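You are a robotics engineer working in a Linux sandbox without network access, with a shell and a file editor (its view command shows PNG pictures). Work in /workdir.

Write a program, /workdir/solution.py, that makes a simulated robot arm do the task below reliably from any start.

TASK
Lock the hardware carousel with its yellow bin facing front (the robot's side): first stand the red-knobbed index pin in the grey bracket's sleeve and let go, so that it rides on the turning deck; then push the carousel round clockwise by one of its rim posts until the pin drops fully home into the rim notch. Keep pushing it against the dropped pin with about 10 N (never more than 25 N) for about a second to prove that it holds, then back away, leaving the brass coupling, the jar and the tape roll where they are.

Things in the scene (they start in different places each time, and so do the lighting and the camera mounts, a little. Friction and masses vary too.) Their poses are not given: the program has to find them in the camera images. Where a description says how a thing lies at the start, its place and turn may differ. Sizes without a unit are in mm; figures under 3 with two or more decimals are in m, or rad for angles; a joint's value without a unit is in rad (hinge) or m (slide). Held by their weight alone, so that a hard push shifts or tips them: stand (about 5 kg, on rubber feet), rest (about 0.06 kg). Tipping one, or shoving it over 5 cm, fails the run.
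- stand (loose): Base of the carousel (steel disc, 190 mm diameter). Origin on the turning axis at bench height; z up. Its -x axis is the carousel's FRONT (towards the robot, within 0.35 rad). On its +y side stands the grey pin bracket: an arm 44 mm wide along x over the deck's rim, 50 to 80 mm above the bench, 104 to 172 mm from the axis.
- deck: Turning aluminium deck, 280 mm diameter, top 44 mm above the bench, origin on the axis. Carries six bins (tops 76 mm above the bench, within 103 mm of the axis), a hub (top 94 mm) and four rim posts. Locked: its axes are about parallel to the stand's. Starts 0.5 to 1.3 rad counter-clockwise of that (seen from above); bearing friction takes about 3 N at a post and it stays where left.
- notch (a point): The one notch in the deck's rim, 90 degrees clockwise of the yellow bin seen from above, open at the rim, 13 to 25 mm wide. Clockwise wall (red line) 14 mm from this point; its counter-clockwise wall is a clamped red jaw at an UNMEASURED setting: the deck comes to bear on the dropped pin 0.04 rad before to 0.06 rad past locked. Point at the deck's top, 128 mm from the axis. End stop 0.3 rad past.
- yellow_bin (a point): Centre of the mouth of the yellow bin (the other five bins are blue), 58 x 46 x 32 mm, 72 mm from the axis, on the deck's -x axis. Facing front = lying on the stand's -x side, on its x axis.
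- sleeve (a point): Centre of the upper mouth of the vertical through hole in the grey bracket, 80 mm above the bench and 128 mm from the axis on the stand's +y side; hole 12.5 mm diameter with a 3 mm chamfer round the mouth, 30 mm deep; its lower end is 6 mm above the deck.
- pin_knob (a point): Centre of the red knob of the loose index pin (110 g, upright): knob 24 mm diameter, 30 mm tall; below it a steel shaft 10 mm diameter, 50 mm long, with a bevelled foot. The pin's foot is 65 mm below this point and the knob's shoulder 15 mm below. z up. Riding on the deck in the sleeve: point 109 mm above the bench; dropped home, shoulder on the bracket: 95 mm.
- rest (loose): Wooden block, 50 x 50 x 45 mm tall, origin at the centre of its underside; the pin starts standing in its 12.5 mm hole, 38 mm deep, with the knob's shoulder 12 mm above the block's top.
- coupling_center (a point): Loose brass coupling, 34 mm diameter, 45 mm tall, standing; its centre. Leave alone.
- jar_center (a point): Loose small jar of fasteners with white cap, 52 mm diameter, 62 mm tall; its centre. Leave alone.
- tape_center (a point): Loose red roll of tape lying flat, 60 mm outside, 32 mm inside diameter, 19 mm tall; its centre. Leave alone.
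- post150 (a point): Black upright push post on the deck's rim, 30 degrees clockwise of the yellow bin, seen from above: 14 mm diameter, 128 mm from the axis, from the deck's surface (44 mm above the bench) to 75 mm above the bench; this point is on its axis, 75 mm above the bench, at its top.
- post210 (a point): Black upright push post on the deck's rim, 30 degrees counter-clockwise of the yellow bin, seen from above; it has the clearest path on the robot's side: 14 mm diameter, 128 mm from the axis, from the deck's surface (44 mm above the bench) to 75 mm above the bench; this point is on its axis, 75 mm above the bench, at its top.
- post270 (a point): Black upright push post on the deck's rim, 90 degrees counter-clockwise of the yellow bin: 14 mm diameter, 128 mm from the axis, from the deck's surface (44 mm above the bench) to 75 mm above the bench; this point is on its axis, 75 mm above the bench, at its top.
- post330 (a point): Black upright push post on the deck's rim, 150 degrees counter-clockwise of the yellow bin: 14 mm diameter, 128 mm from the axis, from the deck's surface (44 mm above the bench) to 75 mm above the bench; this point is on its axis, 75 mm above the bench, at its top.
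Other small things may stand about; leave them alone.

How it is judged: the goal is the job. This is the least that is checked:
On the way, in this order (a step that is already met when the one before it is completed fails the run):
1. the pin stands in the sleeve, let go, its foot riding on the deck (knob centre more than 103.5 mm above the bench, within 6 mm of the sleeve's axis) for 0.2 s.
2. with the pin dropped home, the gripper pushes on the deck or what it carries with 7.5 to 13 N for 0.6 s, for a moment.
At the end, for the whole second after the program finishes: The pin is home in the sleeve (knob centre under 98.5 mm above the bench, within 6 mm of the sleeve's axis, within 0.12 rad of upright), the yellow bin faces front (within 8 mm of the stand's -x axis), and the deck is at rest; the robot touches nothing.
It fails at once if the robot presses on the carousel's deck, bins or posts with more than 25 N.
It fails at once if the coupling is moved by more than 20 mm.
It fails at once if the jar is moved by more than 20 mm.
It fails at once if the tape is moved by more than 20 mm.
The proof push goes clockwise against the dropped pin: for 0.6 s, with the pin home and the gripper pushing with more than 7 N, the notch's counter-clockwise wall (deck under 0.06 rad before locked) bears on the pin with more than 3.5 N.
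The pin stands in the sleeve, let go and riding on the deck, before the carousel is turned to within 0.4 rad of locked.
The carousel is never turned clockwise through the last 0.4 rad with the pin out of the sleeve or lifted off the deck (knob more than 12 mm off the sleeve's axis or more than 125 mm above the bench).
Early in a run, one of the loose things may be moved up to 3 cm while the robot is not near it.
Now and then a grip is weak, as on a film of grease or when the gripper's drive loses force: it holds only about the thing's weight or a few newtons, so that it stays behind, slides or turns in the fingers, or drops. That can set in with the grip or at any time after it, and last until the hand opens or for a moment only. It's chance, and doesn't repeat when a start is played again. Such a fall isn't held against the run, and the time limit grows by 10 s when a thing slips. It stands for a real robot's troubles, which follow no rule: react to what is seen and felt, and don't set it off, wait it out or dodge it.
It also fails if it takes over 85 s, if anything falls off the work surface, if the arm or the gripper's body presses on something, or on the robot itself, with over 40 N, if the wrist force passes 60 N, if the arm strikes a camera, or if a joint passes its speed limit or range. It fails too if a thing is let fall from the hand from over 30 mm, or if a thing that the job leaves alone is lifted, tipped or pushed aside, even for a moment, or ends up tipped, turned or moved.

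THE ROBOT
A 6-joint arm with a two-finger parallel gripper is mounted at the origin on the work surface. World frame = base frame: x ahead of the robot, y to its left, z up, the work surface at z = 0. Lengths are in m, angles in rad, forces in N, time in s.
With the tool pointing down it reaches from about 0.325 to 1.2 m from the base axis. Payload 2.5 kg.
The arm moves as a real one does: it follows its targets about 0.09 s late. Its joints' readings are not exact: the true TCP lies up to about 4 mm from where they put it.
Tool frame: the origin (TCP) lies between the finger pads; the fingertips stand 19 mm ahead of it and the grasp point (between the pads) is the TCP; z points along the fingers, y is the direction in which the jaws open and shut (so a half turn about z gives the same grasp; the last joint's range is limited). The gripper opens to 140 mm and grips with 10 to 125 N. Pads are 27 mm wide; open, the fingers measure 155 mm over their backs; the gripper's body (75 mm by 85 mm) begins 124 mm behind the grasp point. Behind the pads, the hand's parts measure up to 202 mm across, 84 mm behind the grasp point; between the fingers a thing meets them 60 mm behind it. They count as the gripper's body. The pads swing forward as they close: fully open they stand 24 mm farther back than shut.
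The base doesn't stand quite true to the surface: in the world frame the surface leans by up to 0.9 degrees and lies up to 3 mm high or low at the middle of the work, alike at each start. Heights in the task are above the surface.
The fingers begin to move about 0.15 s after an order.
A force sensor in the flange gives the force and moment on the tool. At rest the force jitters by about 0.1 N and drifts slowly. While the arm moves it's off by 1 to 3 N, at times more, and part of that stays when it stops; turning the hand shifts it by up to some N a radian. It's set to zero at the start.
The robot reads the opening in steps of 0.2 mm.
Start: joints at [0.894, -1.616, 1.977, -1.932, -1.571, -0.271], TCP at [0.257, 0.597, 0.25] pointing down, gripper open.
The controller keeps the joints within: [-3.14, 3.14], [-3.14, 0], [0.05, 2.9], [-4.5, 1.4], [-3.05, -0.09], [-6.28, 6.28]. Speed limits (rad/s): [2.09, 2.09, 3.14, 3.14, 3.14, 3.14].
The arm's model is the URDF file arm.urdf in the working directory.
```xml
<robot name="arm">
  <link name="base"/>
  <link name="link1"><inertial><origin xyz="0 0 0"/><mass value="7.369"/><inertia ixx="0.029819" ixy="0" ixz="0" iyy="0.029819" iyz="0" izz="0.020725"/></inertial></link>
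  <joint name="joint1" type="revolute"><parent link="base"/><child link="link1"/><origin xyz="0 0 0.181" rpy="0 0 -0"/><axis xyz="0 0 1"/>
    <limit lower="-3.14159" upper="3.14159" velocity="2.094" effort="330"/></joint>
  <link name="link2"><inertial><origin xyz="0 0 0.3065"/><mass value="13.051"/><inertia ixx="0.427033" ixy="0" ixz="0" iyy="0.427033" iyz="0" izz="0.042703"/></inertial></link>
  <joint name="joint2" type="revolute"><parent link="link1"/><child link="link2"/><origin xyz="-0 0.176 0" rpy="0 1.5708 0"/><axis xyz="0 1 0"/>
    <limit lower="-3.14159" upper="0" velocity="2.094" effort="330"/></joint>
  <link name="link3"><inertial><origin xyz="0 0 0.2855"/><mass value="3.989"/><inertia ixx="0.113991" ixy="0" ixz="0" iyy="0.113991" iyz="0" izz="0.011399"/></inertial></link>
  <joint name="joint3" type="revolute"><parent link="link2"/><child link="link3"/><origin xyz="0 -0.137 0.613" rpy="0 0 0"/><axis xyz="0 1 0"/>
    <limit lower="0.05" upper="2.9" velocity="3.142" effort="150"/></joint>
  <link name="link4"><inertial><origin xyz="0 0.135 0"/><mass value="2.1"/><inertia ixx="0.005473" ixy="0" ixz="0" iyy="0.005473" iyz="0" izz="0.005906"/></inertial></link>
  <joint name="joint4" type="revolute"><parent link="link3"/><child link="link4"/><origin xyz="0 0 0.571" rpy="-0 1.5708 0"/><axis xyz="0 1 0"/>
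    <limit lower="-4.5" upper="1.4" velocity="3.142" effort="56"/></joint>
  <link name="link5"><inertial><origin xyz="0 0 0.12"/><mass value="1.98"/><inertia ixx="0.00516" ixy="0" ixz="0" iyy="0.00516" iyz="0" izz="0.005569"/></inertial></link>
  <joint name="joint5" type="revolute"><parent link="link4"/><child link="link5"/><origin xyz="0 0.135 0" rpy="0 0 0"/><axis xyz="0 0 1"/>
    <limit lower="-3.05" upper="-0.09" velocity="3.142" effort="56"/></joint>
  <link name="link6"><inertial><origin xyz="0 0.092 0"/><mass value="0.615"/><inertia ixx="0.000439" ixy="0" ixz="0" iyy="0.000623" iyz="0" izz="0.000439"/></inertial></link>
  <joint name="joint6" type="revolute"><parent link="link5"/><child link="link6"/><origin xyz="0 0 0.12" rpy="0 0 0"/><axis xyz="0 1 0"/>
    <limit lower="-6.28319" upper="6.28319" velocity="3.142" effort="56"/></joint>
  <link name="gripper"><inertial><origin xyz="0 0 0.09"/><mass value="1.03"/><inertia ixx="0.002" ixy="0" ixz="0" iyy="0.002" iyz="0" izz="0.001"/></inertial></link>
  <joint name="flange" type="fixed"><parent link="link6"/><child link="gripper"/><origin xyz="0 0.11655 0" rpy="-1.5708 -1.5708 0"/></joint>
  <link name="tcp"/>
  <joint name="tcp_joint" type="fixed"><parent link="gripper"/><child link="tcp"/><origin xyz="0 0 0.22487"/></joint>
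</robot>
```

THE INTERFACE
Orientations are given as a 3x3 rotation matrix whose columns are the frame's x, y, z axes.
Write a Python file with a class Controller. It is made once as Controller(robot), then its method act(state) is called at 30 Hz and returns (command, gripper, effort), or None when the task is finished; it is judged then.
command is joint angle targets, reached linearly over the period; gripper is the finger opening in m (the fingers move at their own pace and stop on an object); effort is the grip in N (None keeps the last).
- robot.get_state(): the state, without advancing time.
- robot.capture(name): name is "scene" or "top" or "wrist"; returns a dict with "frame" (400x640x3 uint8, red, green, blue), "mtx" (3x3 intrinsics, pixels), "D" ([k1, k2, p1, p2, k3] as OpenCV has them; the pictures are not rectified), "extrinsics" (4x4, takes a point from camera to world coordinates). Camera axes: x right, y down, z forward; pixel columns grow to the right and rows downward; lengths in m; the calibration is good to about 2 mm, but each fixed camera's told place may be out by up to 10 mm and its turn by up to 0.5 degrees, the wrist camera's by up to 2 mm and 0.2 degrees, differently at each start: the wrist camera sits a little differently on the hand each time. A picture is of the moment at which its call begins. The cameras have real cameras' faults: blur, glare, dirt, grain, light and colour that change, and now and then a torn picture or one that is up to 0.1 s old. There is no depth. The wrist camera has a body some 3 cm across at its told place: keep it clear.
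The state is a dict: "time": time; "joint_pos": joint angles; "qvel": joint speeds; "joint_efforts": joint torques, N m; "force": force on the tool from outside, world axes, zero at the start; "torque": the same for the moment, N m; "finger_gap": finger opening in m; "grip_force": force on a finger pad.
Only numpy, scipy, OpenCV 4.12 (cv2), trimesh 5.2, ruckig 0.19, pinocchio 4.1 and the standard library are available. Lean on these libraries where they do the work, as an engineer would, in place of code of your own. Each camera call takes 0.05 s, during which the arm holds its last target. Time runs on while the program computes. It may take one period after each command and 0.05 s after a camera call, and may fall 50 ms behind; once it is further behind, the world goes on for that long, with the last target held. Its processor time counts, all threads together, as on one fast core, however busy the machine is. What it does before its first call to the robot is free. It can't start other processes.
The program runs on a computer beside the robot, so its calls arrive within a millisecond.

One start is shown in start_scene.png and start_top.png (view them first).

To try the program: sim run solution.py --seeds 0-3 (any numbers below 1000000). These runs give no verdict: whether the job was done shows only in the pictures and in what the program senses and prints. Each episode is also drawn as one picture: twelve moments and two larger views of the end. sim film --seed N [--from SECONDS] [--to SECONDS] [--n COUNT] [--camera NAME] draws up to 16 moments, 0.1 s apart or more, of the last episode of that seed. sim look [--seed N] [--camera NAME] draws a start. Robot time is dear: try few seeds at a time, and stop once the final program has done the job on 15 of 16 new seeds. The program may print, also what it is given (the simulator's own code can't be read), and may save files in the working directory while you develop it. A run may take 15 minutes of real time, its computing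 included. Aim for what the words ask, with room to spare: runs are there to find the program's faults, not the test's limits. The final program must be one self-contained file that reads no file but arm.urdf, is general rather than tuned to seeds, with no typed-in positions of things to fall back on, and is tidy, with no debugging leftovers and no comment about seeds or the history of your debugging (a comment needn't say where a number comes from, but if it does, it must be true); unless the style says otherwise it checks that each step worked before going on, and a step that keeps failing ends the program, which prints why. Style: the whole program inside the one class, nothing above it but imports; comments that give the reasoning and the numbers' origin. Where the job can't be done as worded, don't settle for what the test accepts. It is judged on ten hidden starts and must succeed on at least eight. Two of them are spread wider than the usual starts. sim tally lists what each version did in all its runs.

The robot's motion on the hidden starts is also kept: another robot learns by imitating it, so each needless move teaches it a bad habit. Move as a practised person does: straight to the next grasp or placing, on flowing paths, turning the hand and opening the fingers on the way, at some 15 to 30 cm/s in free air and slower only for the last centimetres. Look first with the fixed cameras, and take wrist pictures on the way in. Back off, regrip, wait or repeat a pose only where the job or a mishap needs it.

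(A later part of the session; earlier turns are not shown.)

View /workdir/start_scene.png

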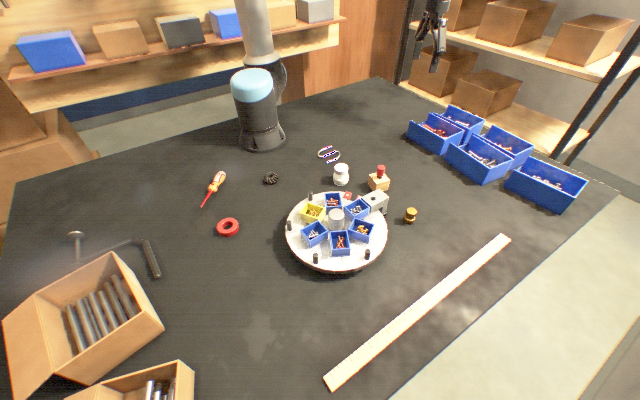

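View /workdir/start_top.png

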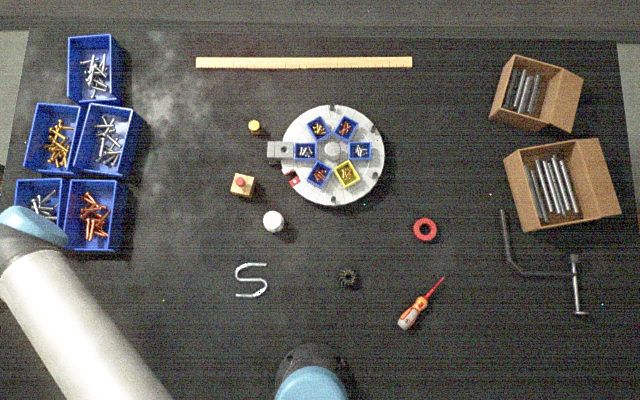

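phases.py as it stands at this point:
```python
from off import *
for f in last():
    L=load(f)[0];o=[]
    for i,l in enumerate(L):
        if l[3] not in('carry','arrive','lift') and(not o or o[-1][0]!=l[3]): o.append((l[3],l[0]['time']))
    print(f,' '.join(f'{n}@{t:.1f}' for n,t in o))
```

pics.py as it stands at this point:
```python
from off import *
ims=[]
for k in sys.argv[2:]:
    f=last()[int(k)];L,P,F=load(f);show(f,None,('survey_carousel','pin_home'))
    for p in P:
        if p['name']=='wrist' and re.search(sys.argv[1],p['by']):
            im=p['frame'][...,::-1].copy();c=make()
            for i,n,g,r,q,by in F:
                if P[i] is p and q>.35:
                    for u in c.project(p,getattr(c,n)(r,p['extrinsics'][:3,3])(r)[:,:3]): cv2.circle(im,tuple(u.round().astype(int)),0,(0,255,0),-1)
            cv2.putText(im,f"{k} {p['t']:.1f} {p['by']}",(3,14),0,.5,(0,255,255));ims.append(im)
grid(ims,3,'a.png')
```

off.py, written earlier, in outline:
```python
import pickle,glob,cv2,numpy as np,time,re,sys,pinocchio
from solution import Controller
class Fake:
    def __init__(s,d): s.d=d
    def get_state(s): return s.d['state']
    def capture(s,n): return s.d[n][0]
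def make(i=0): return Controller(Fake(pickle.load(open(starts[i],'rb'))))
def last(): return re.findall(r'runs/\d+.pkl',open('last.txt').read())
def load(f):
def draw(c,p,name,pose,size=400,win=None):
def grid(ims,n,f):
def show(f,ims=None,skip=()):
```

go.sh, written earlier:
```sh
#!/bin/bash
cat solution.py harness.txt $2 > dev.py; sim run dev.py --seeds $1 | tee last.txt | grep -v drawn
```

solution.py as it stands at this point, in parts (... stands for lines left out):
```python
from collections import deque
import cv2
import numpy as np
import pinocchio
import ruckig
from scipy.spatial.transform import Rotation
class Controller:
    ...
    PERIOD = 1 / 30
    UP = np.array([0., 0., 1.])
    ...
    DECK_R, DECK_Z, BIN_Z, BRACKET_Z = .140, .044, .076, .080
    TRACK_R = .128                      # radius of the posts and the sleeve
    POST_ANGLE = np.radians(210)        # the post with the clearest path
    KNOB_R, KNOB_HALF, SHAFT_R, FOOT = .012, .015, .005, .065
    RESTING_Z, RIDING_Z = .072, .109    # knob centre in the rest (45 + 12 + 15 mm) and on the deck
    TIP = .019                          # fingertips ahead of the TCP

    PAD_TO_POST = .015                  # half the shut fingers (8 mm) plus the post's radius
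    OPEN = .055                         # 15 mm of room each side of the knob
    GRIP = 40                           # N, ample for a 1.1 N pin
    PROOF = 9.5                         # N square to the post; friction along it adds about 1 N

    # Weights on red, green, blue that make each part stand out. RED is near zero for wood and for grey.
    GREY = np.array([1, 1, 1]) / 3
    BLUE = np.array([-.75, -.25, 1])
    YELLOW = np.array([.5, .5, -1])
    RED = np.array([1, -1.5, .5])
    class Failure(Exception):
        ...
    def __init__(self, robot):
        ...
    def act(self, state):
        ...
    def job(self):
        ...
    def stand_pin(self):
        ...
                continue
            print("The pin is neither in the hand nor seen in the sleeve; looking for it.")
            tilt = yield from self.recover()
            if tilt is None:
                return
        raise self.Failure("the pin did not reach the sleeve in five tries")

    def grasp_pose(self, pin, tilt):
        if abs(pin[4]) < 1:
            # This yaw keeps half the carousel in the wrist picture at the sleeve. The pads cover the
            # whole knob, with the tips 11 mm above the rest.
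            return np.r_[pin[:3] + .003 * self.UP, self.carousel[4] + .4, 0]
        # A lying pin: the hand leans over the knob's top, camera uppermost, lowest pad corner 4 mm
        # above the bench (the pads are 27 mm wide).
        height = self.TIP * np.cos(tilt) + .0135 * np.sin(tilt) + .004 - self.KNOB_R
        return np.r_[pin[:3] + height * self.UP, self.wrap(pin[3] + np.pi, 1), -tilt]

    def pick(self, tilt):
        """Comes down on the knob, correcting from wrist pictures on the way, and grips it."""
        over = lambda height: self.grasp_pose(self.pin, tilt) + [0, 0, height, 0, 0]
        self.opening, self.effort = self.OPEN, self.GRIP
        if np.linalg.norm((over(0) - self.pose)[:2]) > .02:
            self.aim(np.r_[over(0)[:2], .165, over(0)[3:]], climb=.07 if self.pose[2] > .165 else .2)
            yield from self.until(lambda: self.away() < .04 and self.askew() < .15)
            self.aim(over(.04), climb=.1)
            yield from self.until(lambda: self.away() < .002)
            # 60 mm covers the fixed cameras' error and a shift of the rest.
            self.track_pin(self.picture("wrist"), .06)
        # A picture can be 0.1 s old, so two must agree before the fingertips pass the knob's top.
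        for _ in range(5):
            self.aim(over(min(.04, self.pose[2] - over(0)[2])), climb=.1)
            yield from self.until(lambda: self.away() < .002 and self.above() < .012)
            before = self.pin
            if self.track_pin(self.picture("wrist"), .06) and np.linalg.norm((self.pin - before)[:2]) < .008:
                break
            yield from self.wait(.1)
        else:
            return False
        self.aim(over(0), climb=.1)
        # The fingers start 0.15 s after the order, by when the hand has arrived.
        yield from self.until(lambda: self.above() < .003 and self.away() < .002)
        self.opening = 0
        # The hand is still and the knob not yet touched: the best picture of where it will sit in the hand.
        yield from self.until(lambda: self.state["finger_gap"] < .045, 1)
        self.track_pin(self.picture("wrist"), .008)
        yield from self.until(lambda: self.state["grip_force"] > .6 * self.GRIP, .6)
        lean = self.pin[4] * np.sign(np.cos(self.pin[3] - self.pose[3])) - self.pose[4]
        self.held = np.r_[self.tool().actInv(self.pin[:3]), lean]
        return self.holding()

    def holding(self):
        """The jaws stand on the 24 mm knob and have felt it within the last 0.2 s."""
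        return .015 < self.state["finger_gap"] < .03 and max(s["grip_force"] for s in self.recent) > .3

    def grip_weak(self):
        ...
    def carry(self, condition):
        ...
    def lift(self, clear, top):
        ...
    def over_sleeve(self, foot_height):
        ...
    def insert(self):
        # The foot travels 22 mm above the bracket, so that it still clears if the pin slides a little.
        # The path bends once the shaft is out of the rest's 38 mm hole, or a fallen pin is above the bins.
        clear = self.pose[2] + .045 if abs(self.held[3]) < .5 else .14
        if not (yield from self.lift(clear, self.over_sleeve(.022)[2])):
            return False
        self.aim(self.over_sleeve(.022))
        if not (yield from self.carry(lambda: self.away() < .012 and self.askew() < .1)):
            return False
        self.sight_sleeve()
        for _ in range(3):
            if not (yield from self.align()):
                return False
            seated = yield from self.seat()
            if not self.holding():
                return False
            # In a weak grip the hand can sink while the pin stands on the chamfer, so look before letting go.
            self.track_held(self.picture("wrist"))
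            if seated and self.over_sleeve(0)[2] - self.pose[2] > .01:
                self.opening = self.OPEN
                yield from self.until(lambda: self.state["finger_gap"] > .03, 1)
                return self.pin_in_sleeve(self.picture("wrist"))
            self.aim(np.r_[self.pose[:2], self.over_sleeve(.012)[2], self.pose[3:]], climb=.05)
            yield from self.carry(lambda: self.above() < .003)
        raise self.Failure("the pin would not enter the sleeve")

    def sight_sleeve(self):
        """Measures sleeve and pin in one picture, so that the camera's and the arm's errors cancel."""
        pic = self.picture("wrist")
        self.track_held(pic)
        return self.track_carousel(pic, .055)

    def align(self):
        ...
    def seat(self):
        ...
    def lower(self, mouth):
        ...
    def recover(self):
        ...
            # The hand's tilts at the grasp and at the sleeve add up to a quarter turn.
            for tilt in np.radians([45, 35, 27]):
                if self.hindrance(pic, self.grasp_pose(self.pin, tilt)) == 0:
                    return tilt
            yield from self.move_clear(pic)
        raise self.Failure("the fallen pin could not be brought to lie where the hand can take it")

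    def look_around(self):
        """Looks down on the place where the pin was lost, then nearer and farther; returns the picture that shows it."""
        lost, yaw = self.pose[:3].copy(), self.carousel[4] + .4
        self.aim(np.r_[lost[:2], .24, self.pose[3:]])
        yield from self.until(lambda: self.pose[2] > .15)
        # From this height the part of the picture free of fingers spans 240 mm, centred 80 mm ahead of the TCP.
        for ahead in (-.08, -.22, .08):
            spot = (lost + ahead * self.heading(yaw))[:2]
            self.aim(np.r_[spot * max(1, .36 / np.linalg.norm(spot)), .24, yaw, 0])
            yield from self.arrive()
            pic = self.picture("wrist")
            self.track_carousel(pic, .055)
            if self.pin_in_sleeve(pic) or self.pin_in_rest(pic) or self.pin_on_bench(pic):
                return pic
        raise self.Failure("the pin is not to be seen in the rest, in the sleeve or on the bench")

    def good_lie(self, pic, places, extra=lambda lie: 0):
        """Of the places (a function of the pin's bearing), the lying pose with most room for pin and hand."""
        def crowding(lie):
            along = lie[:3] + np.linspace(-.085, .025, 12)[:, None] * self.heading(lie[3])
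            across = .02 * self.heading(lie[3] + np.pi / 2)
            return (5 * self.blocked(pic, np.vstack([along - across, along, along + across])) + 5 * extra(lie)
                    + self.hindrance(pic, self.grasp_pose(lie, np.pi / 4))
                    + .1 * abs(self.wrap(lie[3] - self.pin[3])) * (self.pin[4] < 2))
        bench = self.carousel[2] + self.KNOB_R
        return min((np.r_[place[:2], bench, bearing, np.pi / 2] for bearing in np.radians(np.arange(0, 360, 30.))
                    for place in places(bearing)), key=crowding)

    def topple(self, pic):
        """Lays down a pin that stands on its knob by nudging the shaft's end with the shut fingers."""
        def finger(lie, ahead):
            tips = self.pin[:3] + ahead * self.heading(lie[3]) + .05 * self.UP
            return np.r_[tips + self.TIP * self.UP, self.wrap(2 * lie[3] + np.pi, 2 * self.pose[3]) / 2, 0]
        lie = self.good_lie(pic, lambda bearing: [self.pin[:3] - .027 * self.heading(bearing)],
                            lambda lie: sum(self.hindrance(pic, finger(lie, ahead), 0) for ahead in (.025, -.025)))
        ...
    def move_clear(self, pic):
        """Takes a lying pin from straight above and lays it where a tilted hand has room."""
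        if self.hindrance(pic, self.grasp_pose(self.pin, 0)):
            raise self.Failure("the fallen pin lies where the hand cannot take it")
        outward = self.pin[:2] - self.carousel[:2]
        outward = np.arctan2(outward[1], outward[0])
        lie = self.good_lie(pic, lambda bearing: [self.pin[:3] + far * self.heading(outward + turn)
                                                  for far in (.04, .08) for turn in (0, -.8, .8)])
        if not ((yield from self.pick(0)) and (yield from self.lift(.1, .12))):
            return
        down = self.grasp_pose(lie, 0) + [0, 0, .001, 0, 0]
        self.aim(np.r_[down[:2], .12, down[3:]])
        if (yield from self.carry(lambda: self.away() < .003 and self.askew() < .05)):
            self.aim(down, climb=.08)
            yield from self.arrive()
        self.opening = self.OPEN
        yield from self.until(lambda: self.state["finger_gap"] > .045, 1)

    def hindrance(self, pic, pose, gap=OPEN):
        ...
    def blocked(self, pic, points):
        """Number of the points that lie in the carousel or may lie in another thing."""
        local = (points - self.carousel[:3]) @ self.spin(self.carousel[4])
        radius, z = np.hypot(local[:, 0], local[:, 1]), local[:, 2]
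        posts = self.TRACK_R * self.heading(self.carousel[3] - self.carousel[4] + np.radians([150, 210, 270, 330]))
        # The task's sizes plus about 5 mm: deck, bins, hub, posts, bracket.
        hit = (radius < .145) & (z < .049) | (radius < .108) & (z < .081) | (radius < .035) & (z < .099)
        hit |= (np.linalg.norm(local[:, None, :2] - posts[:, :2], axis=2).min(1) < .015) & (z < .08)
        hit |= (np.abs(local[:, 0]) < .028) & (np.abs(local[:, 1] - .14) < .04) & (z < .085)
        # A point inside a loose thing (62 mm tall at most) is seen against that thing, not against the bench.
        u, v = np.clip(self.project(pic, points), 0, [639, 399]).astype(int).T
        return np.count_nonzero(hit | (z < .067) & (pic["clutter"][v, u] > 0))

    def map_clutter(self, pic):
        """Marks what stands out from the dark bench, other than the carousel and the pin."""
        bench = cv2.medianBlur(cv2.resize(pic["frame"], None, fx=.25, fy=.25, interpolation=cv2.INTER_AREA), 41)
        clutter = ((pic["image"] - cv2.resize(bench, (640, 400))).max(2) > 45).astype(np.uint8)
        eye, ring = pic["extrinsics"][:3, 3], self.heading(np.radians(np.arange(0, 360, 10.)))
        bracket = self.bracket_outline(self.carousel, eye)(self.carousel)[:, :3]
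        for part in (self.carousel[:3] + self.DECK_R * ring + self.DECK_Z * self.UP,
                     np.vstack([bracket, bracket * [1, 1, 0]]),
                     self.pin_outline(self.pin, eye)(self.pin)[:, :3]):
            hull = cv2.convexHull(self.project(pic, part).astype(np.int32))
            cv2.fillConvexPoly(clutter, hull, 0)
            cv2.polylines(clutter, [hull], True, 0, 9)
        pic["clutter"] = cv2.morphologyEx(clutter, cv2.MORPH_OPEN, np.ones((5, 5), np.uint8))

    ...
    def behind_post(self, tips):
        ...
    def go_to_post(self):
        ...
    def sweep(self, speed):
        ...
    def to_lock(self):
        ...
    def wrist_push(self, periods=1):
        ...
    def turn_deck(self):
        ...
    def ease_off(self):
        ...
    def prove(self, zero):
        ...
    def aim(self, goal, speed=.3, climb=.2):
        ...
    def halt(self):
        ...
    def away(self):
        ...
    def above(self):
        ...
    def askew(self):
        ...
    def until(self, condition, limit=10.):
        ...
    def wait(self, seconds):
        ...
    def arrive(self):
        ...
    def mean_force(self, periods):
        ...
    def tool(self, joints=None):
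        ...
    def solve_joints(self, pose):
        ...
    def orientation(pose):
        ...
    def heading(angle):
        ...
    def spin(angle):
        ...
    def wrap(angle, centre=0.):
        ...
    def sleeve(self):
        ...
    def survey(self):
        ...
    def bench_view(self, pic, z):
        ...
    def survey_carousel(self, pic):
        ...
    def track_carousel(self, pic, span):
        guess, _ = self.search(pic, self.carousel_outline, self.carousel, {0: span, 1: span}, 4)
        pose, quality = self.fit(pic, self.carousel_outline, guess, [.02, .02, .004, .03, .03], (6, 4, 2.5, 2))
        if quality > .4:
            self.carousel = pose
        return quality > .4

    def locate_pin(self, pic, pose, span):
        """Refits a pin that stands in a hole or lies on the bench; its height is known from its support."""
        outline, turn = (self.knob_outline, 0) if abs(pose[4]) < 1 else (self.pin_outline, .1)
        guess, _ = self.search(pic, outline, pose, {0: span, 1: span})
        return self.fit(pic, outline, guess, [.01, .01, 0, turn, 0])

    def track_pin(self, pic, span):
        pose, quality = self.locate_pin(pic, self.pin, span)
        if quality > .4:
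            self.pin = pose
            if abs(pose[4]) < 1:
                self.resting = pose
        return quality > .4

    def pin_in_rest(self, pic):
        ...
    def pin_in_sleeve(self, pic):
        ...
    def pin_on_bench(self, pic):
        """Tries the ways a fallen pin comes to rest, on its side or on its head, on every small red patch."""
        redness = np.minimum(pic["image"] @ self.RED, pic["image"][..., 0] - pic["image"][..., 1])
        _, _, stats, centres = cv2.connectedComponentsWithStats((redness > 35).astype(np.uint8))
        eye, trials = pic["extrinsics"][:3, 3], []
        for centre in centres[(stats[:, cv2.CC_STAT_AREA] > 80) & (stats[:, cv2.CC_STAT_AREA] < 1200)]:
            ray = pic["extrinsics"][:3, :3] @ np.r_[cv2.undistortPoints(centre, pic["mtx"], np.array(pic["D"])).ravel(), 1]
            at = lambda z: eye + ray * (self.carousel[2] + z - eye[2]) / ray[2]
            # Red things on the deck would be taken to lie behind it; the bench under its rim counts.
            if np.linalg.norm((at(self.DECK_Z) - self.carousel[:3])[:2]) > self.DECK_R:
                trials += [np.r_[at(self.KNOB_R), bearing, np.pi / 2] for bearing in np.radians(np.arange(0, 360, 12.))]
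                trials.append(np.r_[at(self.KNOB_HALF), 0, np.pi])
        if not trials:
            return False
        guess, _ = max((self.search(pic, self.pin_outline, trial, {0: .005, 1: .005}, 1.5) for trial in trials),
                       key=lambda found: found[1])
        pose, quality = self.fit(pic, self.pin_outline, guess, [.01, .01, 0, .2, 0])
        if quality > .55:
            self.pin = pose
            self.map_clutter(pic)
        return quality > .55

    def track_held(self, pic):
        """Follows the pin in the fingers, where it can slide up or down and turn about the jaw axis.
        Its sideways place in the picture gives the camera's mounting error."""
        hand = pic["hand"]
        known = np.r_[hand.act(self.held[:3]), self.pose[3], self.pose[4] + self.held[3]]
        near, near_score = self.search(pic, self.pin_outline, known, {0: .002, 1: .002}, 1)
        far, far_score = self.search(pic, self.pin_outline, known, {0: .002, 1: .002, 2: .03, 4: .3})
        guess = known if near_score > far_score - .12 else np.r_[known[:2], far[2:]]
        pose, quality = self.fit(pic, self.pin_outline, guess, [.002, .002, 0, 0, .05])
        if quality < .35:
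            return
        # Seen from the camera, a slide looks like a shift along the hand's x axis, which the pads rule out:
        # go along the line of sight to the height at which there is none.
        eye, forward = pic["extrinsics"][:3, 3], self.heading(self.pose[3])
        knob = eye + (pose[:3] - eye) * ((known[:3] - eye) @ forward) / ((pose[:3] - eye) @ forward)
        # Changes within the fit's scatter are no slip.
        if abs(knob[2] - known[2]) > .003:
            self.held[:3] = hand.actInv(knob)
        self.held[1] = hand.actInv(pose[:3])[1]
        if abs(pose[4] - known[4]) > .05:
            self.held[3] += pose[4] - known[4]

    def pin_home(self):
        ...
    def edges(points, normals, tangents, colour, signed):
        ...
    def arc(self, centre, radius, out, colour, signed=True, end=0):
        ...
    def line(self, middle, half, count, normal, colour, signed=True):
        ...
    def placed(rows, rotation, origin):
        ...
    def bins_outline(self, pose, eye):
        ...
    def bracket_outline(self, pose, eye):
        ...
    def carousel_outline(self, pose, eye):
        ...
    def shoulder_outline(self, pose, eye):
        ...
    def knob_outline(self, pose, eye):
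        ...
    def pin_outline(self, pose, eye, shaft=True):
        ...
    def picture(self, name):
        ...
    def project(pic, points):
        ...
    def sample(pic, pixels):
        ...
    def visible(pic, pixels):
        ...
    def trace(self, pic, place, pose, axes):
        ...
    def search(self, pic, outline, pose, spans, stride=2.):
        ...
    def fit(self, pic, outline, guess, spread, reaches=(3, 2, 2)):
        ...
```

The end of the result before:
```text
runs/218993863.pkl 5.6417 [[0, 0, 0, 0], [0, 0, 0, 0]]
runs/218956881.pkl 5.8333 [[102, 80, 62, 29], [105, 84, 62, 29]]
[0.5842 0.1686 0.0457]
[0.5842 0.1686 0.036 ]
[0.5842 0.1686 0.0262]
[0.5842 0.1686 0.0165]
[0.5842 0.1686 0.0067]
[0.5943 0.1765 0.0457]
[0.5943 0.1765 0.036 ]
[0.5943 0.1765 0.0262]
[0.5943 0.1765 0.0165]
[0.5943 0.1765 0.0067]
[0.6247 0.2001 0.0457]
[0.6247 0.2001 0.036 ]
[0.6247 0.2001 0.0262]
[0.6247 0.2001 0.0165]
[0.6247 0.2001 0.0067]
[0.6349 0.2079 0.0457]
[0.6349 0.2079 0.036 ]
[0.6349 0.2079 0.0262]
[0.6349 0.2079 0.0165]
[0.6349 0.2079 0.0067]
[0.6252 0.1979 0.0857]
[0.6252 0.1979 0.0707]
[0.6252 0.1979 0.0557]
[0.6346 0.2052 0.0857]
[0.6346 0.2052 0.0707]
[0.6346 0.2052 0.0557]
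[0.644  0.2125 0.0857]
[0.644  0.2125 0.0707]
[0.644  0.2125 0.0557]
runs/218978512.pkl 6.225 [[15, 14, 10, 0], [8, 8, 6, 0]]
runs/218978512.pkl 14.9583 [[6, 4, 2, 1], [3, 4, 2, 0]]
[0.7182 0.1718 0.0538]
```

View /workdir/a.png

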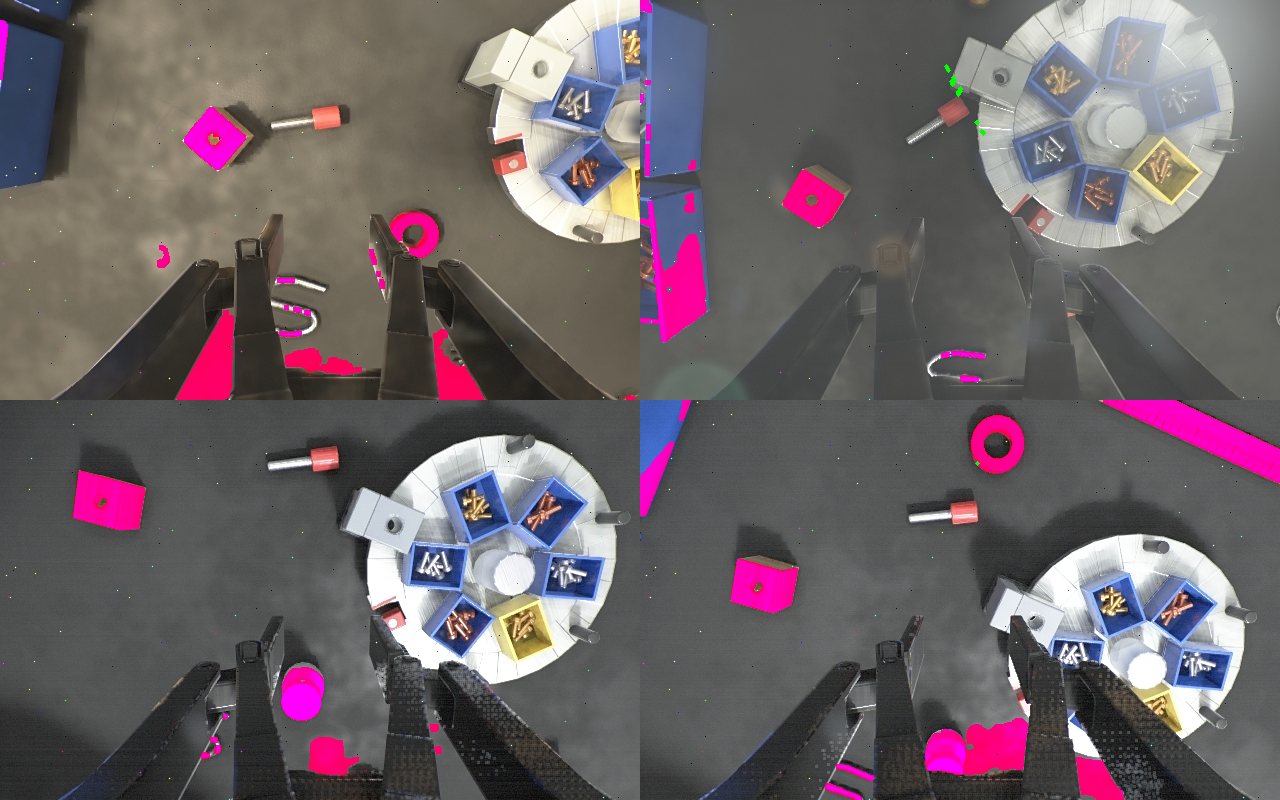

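```bash
cd /workdir; python - <<'E'
s=open('solution.py').read()
def R(a,b):
    global s
    assert s.count(a)==1,(a,s.count(a)); s=s.replace(a,b)
R("    OPEN = .055                         # 15 mm of room each side of the knob\n",
  "    OPEN, NARROW = .055, .044           # 15 mm of room each side of the knob; 10 mm for a fallen pin\n")
R("def grasp_pose(self, pin, tilt):\n","def grasp_pose(self, pin, tilt, back=0):\n")
R("""camera uppermost, lowest pad corner 4 mm
        # above the bench (the pads are 27 mm wide).""","""camera uppermost, lowest pad corner 4 mm
        # above the bench (the pads are 27 mm wide). `back` moves the grasp from the knob to the shaft.""")
R("np.r_[pin[:3] + height * self.UP, self.wrap(pin[3] + np.pi, 1), -tilt]","np.r_[pin[:3] - back * self.heading(pin[3]) + height * self.UP, self.wrap(pin[3] + np.pi, 1), -tilt]")
R("def pick(self, tilt):","def pick(self, tilt, back=0):")
R("self.grasp_pose(self.pin, tilt) + [0, 0, height, 0, 0]\n        self.opening, self.effort = self.OPEN, self.GRIP",
  "self.grasp_pose(self.pin, tilt, back) + [0, 0, height, 0, 0]\n        gap = self.OPEN if self.pin[4] == 0 else self.NARROW\n        self.opening, self.effort = gap, self.GRIP")
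R('self.state["finger_gap"] < .045, 1)','self.state["finger_gap"] < gap - .008, 1)')
R("if abs(pin[4]) < 1:","if pin[4] == 0:")
R("(self.knob_outline, 0) if abs(pose[4]) < 1 else","(self.knob_outline, 0) if pose[4] == 0 else")
R("            if abs(pose[4]) < 1:","            if pose[4] == 0:")
R('''"""The jaws stand on the 24 mm knob and have felt it within the last 0.2 s."""
        return .015 <''','''"""The jaws stand on the 24 mm knob or the 10 mm shaft and have felt it within the last 0.2 s."""
        return .006 <''')
a=s.index('    def look_around'); b=s.index('    def good_lie')
s=s[:a]+'''    def look_around(self):
        """Looks down on the place where the pin was lost, then nearer and farther; returns a picture that shows it."""
        lost, forward = self.pose[:3].copy(), self.heading(self.carousel[4] + .4)
        self.aim(np.r_[lost[:2], .28, self.pose[3:]])
        yield from self.until(lambda: self.pose[2] > .15)
        for ahead in (0, -.18, .18):
            place = lost + ahead * forward
            pic = yield from self.look_down(place)
            if self.pin_in_sleeve(pic) or self.pin_in_rest(pic):
                return pic
            if self.pin_on_bench(pic):
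                if abs((self.pin[:3] - place) @ forward) < .03:
                    return pic
                # The pin's surroundings must be in the picture too.
                pic = yield from self.look_down(self.pin[:3])
                if self.pin_on_bench(pic):
                    return pic
        raise self.Failure("the pin is not to be seen in the rest, in the sleeve or on the bench")

    def look_down(self, place):
        # From 280 mm up, the bench seen ahead of the fingers spans 260 mm, centred 80 mm ahead of the TCP.
        yaw = self.carousel[4] + .4
        spot = (place - .08 * self.heading(yaw))[:2]
        self.aim(np.r_[spot * max(1, .36 / np.linalg.norm(spot)), .28, yaw, 0])
        yield from self.arrive()
        pic = self.picture("wrist")
        self.track_carousel(pic, .055)
        return pic

'''+s[b:]
R('''        if self.hindrance(pic, self.grasp_pose(self.pin, 0)):
            raise self.Failure("the fallen pin lies where the hand cannot take it")
''','''        back = next((back for back in (0, .035, .052) if not self.hindrance(pic, self.grasp_pose(self.pin, 0, back))), None)
        if back is None:
            raise self.Failure("the fallen pin lies where the hand cannot take it")
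''')
R('''for far in (.04, .08) for turn in (0, -.8, .8)])
        if not ((yield from self.pick(0)) and (yield from self.lift(.1, .12))):
            return
        down = self.grasp_pose(lie, 0) + [0, 0, .001, 0, 0]
        self.aim(np.r_[down[:2], .12, down[3:]])
        if (yield from self.carry(lambda: self.away() < .003 and self.askew() < .05)):
            self.aim(down, climb=.08)
            yield from self.arrive()
        self.opening = self.OPEN
        yield from self.until(lambda: self.state["finger_gap"] > .045, 1)
''','''for far in (.05, .09) for turn in (0, -.8, .8)],
                            lambda lie: self.hindrance(pic, self.grasp_pose(lie, 0, back)))
        down = self.grasp_pose(lie, 0, back) + [0, 0, .001, 0, 0]
        if self.hindrance(pic, down):
            raise self.Failure("there is no free place to lay the fallen pin")
        # At 130 mm the pin and the fingertips clear the hub.
        if (yield from self.pick(0, back)) and (yield from self.lift(.11, .13)):
            self.aim(np.r_[down[:2], .13, down[3:]])
            if (yield from self.carry(lambda: self.away() < .003 and self.askew() < .05)):
                self.aim(down, climb=.1)
                yield from self.arrive()
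        self.opening = self.NARROW
        yield from self.until(lambda: self.state["finger_gap"] > .035, 1)
''')
R("gap=OPEN","gap=NARROW")
R('''        u, v = np.clip(self.project(pic, points), 0, [639, 399]).astype(int).T
        return np.count_nonzero(hit | (z < .067) & (pic["clutter"][v, u] > 0))''','''        # Space that the picture does not show is not taken to be free.
        pixels = self.project(pic, points)
        u, v = np.clip(pixels, 0, [639, 399]).astype(int).T
        return np.count_nonzero(hit | (z < .067) & ((pic["clutter"][v, u] > 0) | ~self.visible(pic, pixels)))''')
R('''        clutter = ((pic["image"] - cv2.resize(bench, (640, 400))).max(2) > 45).astype(np.uint8)
''','''        difference = pic["image"] - cv2.resize(bench, (640, 400))
        clutter = ((difference.max(2) > 45) | (np.ptp(difference, axis=2) > 28)).astype(np.uint8)
''')
R("stands out from the dark bench","is brighter or more colourful than the bench")
R('''        known = np.r_[hand.act(self.held[:3]), self.pose[3], self.pose[4] + self.held[3]]
''','''        yaw, tilt, _ = Rotation.from_matrix(hand.rotation).as_euler("ZYX")
        known = np.r_[hand.act(self.held[:3]), yaw, tilt + self.held[3]]
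''')
R('pic["extrinsics"][:3, 3], self.heading(self.pose[3])','pic["extrinsics"][:3, 3], self.heading(yaw)')
R("stats[:, cv2.CC_STAT_AREA] > 80","stats[:, cv2.CC_STAT_AREA] > 70")
open('solution.py','w').write(s)
E
./go.sh 14,15,18,20 sab_drop.txt; python phases.py; python pics.py look 0 1 2 3 >/dev/null
```

View /workdir/a.png

```text
seed 14: ran (33.32 s, 0.36 s of it while the program computed)
  peaks (forces smoothed over 0.04 s; joint_speed as a share of its limit): {'wrist_N': 12.23, 'joint_speed': 0.55}
  printed:
    drop at 4.2745083373710635
    The pin is neither in the hand nor seen in the sleeve; looking for it.
    Done: the pin is home and held the proof push.
    runs/219145204.pkl
seed 15: ran (37.42 s, 0.33 s of it while the program computed)
  peaks (forces smoothed over 0.04 s; joint_speed as a share of its limit): {'wrist_N': 11.92, 'joint_speed': 0.67}
  printed:
    drop at 4.141506498748512
    The pin is neither in the hand nor seen in the sleeve; looking for it.
    Done: the pin is home and held the proof push.
    runs/219154771.pkl
seed 18: ran (10.69 s, 0.24 s of it while the program computed)
  peaks (forces smoothed over 0.04 s; joint_speed as a share of its limit): {'wrist_N': 3.39, 'joint_speed': 0.29}
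  printed:
    drop at 4.2143886770899
    The pin is neither in the hand nor seen in the sleeve; looking for it.
    Stopped: the pin is not to be seen in the rest, in the sleeve or on the bench.
    runs/219103958.pkl
seed 20: ran (25.89 s, 0.09 s of it while the program computed)
  peaks (forces smoothed over 0.04 s; joint_speed as a share of its limit): {'wrist_N': 10.65, 'joint_speed': 0.74}
  printed:
    drop at 4.436322559206019
    The pin is neither in the hand nor seen in the sleeve; looking for it.
    Done: the pin is home and held the proof push.
    runs/219134646.pkl
4 run
runs/219145204.pkl pick@0.0 recover@4.5 look_down@5.4 pick@6.5 move_clear@11.3 look_around@12.9 look_down@13.7 pick@15.0 align@21.4 lower@21.5 insert@23.6 go_to_post@23.9 turn_deck@26.2 prove@29.6 ease_off@30.9 job@31.3 @32.0
runs/219154771.pkl pick@0.0 recover@4.3 look_down@5.2 pick@6.3 move_clear@12.3 look_around@14.0 look_down@14.8 pick@18.6 align@26.2 lower@26.3 insert@28.6 go_to_post@28.8 turn_deck@31.2 prove@33.8 ease_off@35.0 job@35.4 @36.1
runs/219103958.pkl pick@0.0 recover@4.4 look_down@5.1 @9.3
runs/219134646.pkl pick@0.0 recover@4.6 look_down@5.3 pick@6.3 align@13.4 lower@13.5 seat@14.1 lower@14.5 seat@14.8 lower@15.3 insert@17.1 go_to_post@17.4 turn_deck@19.8 prove@22.3 ease_off@23.5 job@23.8 @24.6
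```

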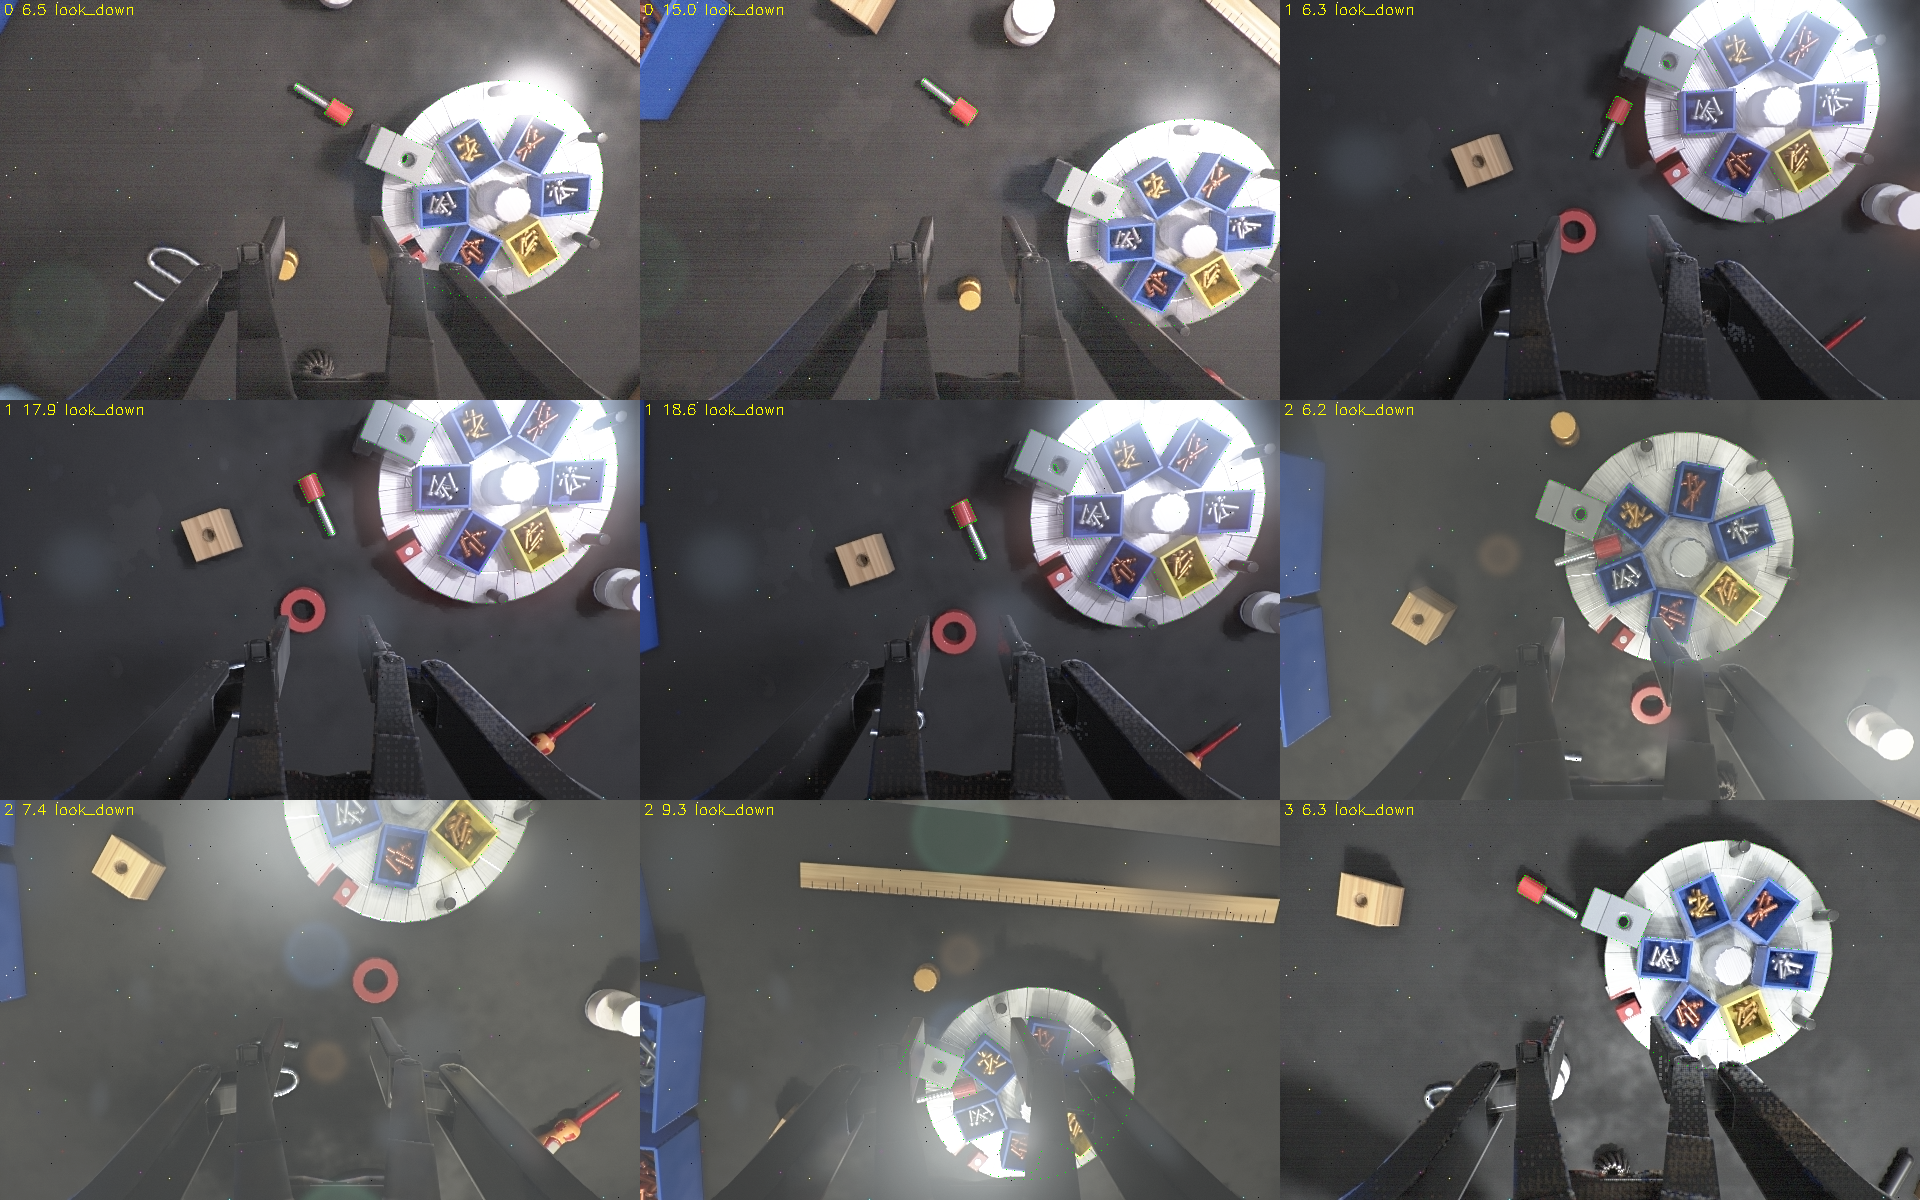

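```bash
cd /workdir; cat > summ.py <<'E'
from off import *
txt=open('last.txt').read();seeds=re.findall(r'seed (\d+): (?!drawn)',txt)
pl=[]
for sd,f in zip(seeds,last()):
    L,P,F=load(f);pl.append(plot(L,H=260));ph=lambda n:[l for l in L if l[3]==n]
    lo=ph('lower');pr=ph('prove');o=f'{sd} T={L[-1][0]["time"]:.1f}'
    car=[x for x in F if x[5]=='track_carousel'];o+=' qc='+','.join(f'{x[4]:.2f}' for x in car)+' qp=%.2f'%min([x[4] for x in F if x[5]=='locate_pin' and x[4]>.3]+[1])+' qh='+','.join(f'{x[4]:.2f}' for x in F if x[5]=='track_held')
    if lo:
        f0=np.mean([l[0]['force'] for l in lo[:4]],0);i=L.index(lo[-1]) if False else max(k for k,l in enumerate(L) if l[3]=='lower')
        o+=' lat=%.1f fz=%.1f touch=%.1f'%(max(np.linalg.norm((l[0]['force']-f0)[:2]) for l in lo),max(l[0]['force'][2]-f0[2] for l in L[i-5:i+6]),(L[i][2][2]-car[1][3][2])*1e3)
    g=[l[0]['grip_force'] for l in L if l[3] in('lift','carry','lower','align')];o+=' grip=%.0f..%.0f'%(min(g),max(g)) if g else ''
    if pr:
        z=np.mean([l[0]['force'] for l in ph('ease_off')[-4:]],0);m=np.array([np.linalg.norm(l[0]['force']-z) for l in pr]);pad=np.array([2*l[0]['grip_force'] for l in pr])
        o+=' proof |F|=%.1f..%.1f pad=%.1f..%.1f'%(m[-28:].min(),m[-28:].max(),pad[-28:].min(),pad.max())
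        h=[x for x in F if x[5]=='pin_home'];o+=' home='+','.join('%.1f'%((b[3][2]-a[3][2])*1e3) for a,b in zip(h[::2],h[1::2]))
    o+=' probes=%d'%sum(1 for a,b in zip(L,L[1:]) if a[3]=='lower' and b[3]=='seat')
    print(o)
cv2.imwrite('b.png',np.vstack(pl[:8]))
E
./go.sh 100-107 | grep -v "runs/\|printed"; python summ.py
```

View /workdir/b.png

```text
seed 100: ran (18.33 s, 0.07 s of it while the program computed)
  peaks (forces smoothed over 0.04 s; joint_speed as a share of its limit): {'wrist_N': 12.19, 'joint_speed': 0.61}
    Done: the pin is home and held the proof push.
seed 101: ran (18.08 s, 0.27 s of it while the program computed)
  peaks (forces smoothed over 0.04 s; joint_speed as a share of its limit): {'wrist_N': 13.67, 'joint_speed': 0.47}
    Done: the pin is home and held the proof push.
seed 102: ran (16.56 s, 0.17 s of it while the program computed)
  peaks (forces smoothed over 0.04 s; joint_speed as a share of its limit): {'wrist_N': 10.77, 'joint_speed': 0.6}
    Done: the pin is home and held the proof push.
seed 103: ran (17.33 s, 0.22 s of it while the program computed)
  peaks (forces smoothed over 0.04 s; joint_speed as a share of its limit): {'wrist_N': 11.33, 'joint_speed': 0.56}
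    Done: the pin is home and held the proof push.
seed 104: ran (16.93 s, 0.08 s of it while the program computed)
  peaks (forces smoothed over 0.04 s; joint_speed as a share of its limit): {'wrist_N': 10.79, 'joint_speed': 0.47}
    Done: the pin is home and held the proof push.
seed 105: ran (16.53 s, 0.15 s of it while the program computed)
  peaks (forces smoothed over 0.04 s; joint_speed as a share of its limit): {'wrist_N': 11.1, 'joint_speed': 0.5}
    Done: the pin is home and held the proof push.
seed 106: ran (17.43 s, 0.28 s of it while the program computed)
  peaks (forces smoothed over 0.04 s; joint_speed as a share of its limit): {'wrist_N': 9.64, 'joint_speed': 0.59}
    Done: the pin is home and held the proof push.
seed 107: ran (16.77 s, 0.12 s of it while the program computed)
  peaks (forces smoothed over 0.04 s; joint_speed as a share of its limit): {'wrist_N': 10.99, 'joint_speed': 0.5}
    Done: the pin is home and held the proof push.
8 run
100 T=17.0 qc=0.82,0.81,0.83 qp=0.56 qh=0.61,0.57,0.54 lat=0.9 fz=8.2 touch=110.3 grip=40..41 proof |F|=10.2..12.2 pad=9.9..11.6 home=118.2,97.6 probes=0
101 T=16.8 qc=0.55,0.86,0.83 qp=0.83 qh=0.84,0.81,0.76 lat=1.2 fz=10.0 touch=110.4 grip=40..41 proof |F|=9.8..10.2 pad=9.6..12.8 home=97.4 probes=0
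102 T=15.3 qc=0.63,0.71,0.84 qp=0.59 qh=0.41,0.35,0.30 lat=1.2 fz=7.6 touch=112.0 grip=40..41 proof |F|=9.7..10.8 pad=9.8..10.5 home=98.0 probes=0
103 T=16.0 qc=0.67,0.83,0.78 qp=0.71 qh=0.68,0.59,0.57 lat=1.2 fz=9.7 touch=110.6 grip=41..42 proof |F|=10.6..12.1 pad=9.7..10.8 home=98.9 probes=0
104 T=15.6 qc=0.60,0.71,0.83 qp=0.72 qh=0.74,0.77,0.60 lat=1.1 fz=4.3 touch=110.1 grip=31..41 proof |F|=9.8..11.0 pad=9.6..10.6 home=98.4 probes=0
105 T=15.2 qc=0.87,0.84,0.80 qp=0.59 qh=0.78,0.73,0.62 lat=4.7 fz=5.3 touch=111.6 grip=36..41 proof |F|=10.1..11.3 pad=9.6..10.5 home=98.5 probes=0
106 T=16.1 qc=0.85,0.91,0.78 qp=0.59 qh=0.68,0.68,0.70 lat=1.1 fz=8.1 touch=109.5 grip=40..41 proof |F|=9.7..10.2 pad=9.2..9.4 home=97.9 probes=0
107 T=15.5 qc=0.66,0.85,0.71 qp=0.64 qh=0.74,0.73,0.70 lat=1.4 fz=8.5 touch=110.5 grip=40..41 proof |F|=10.0..11.5 pad=9.3..10.6 home=97.9 probes=0
```

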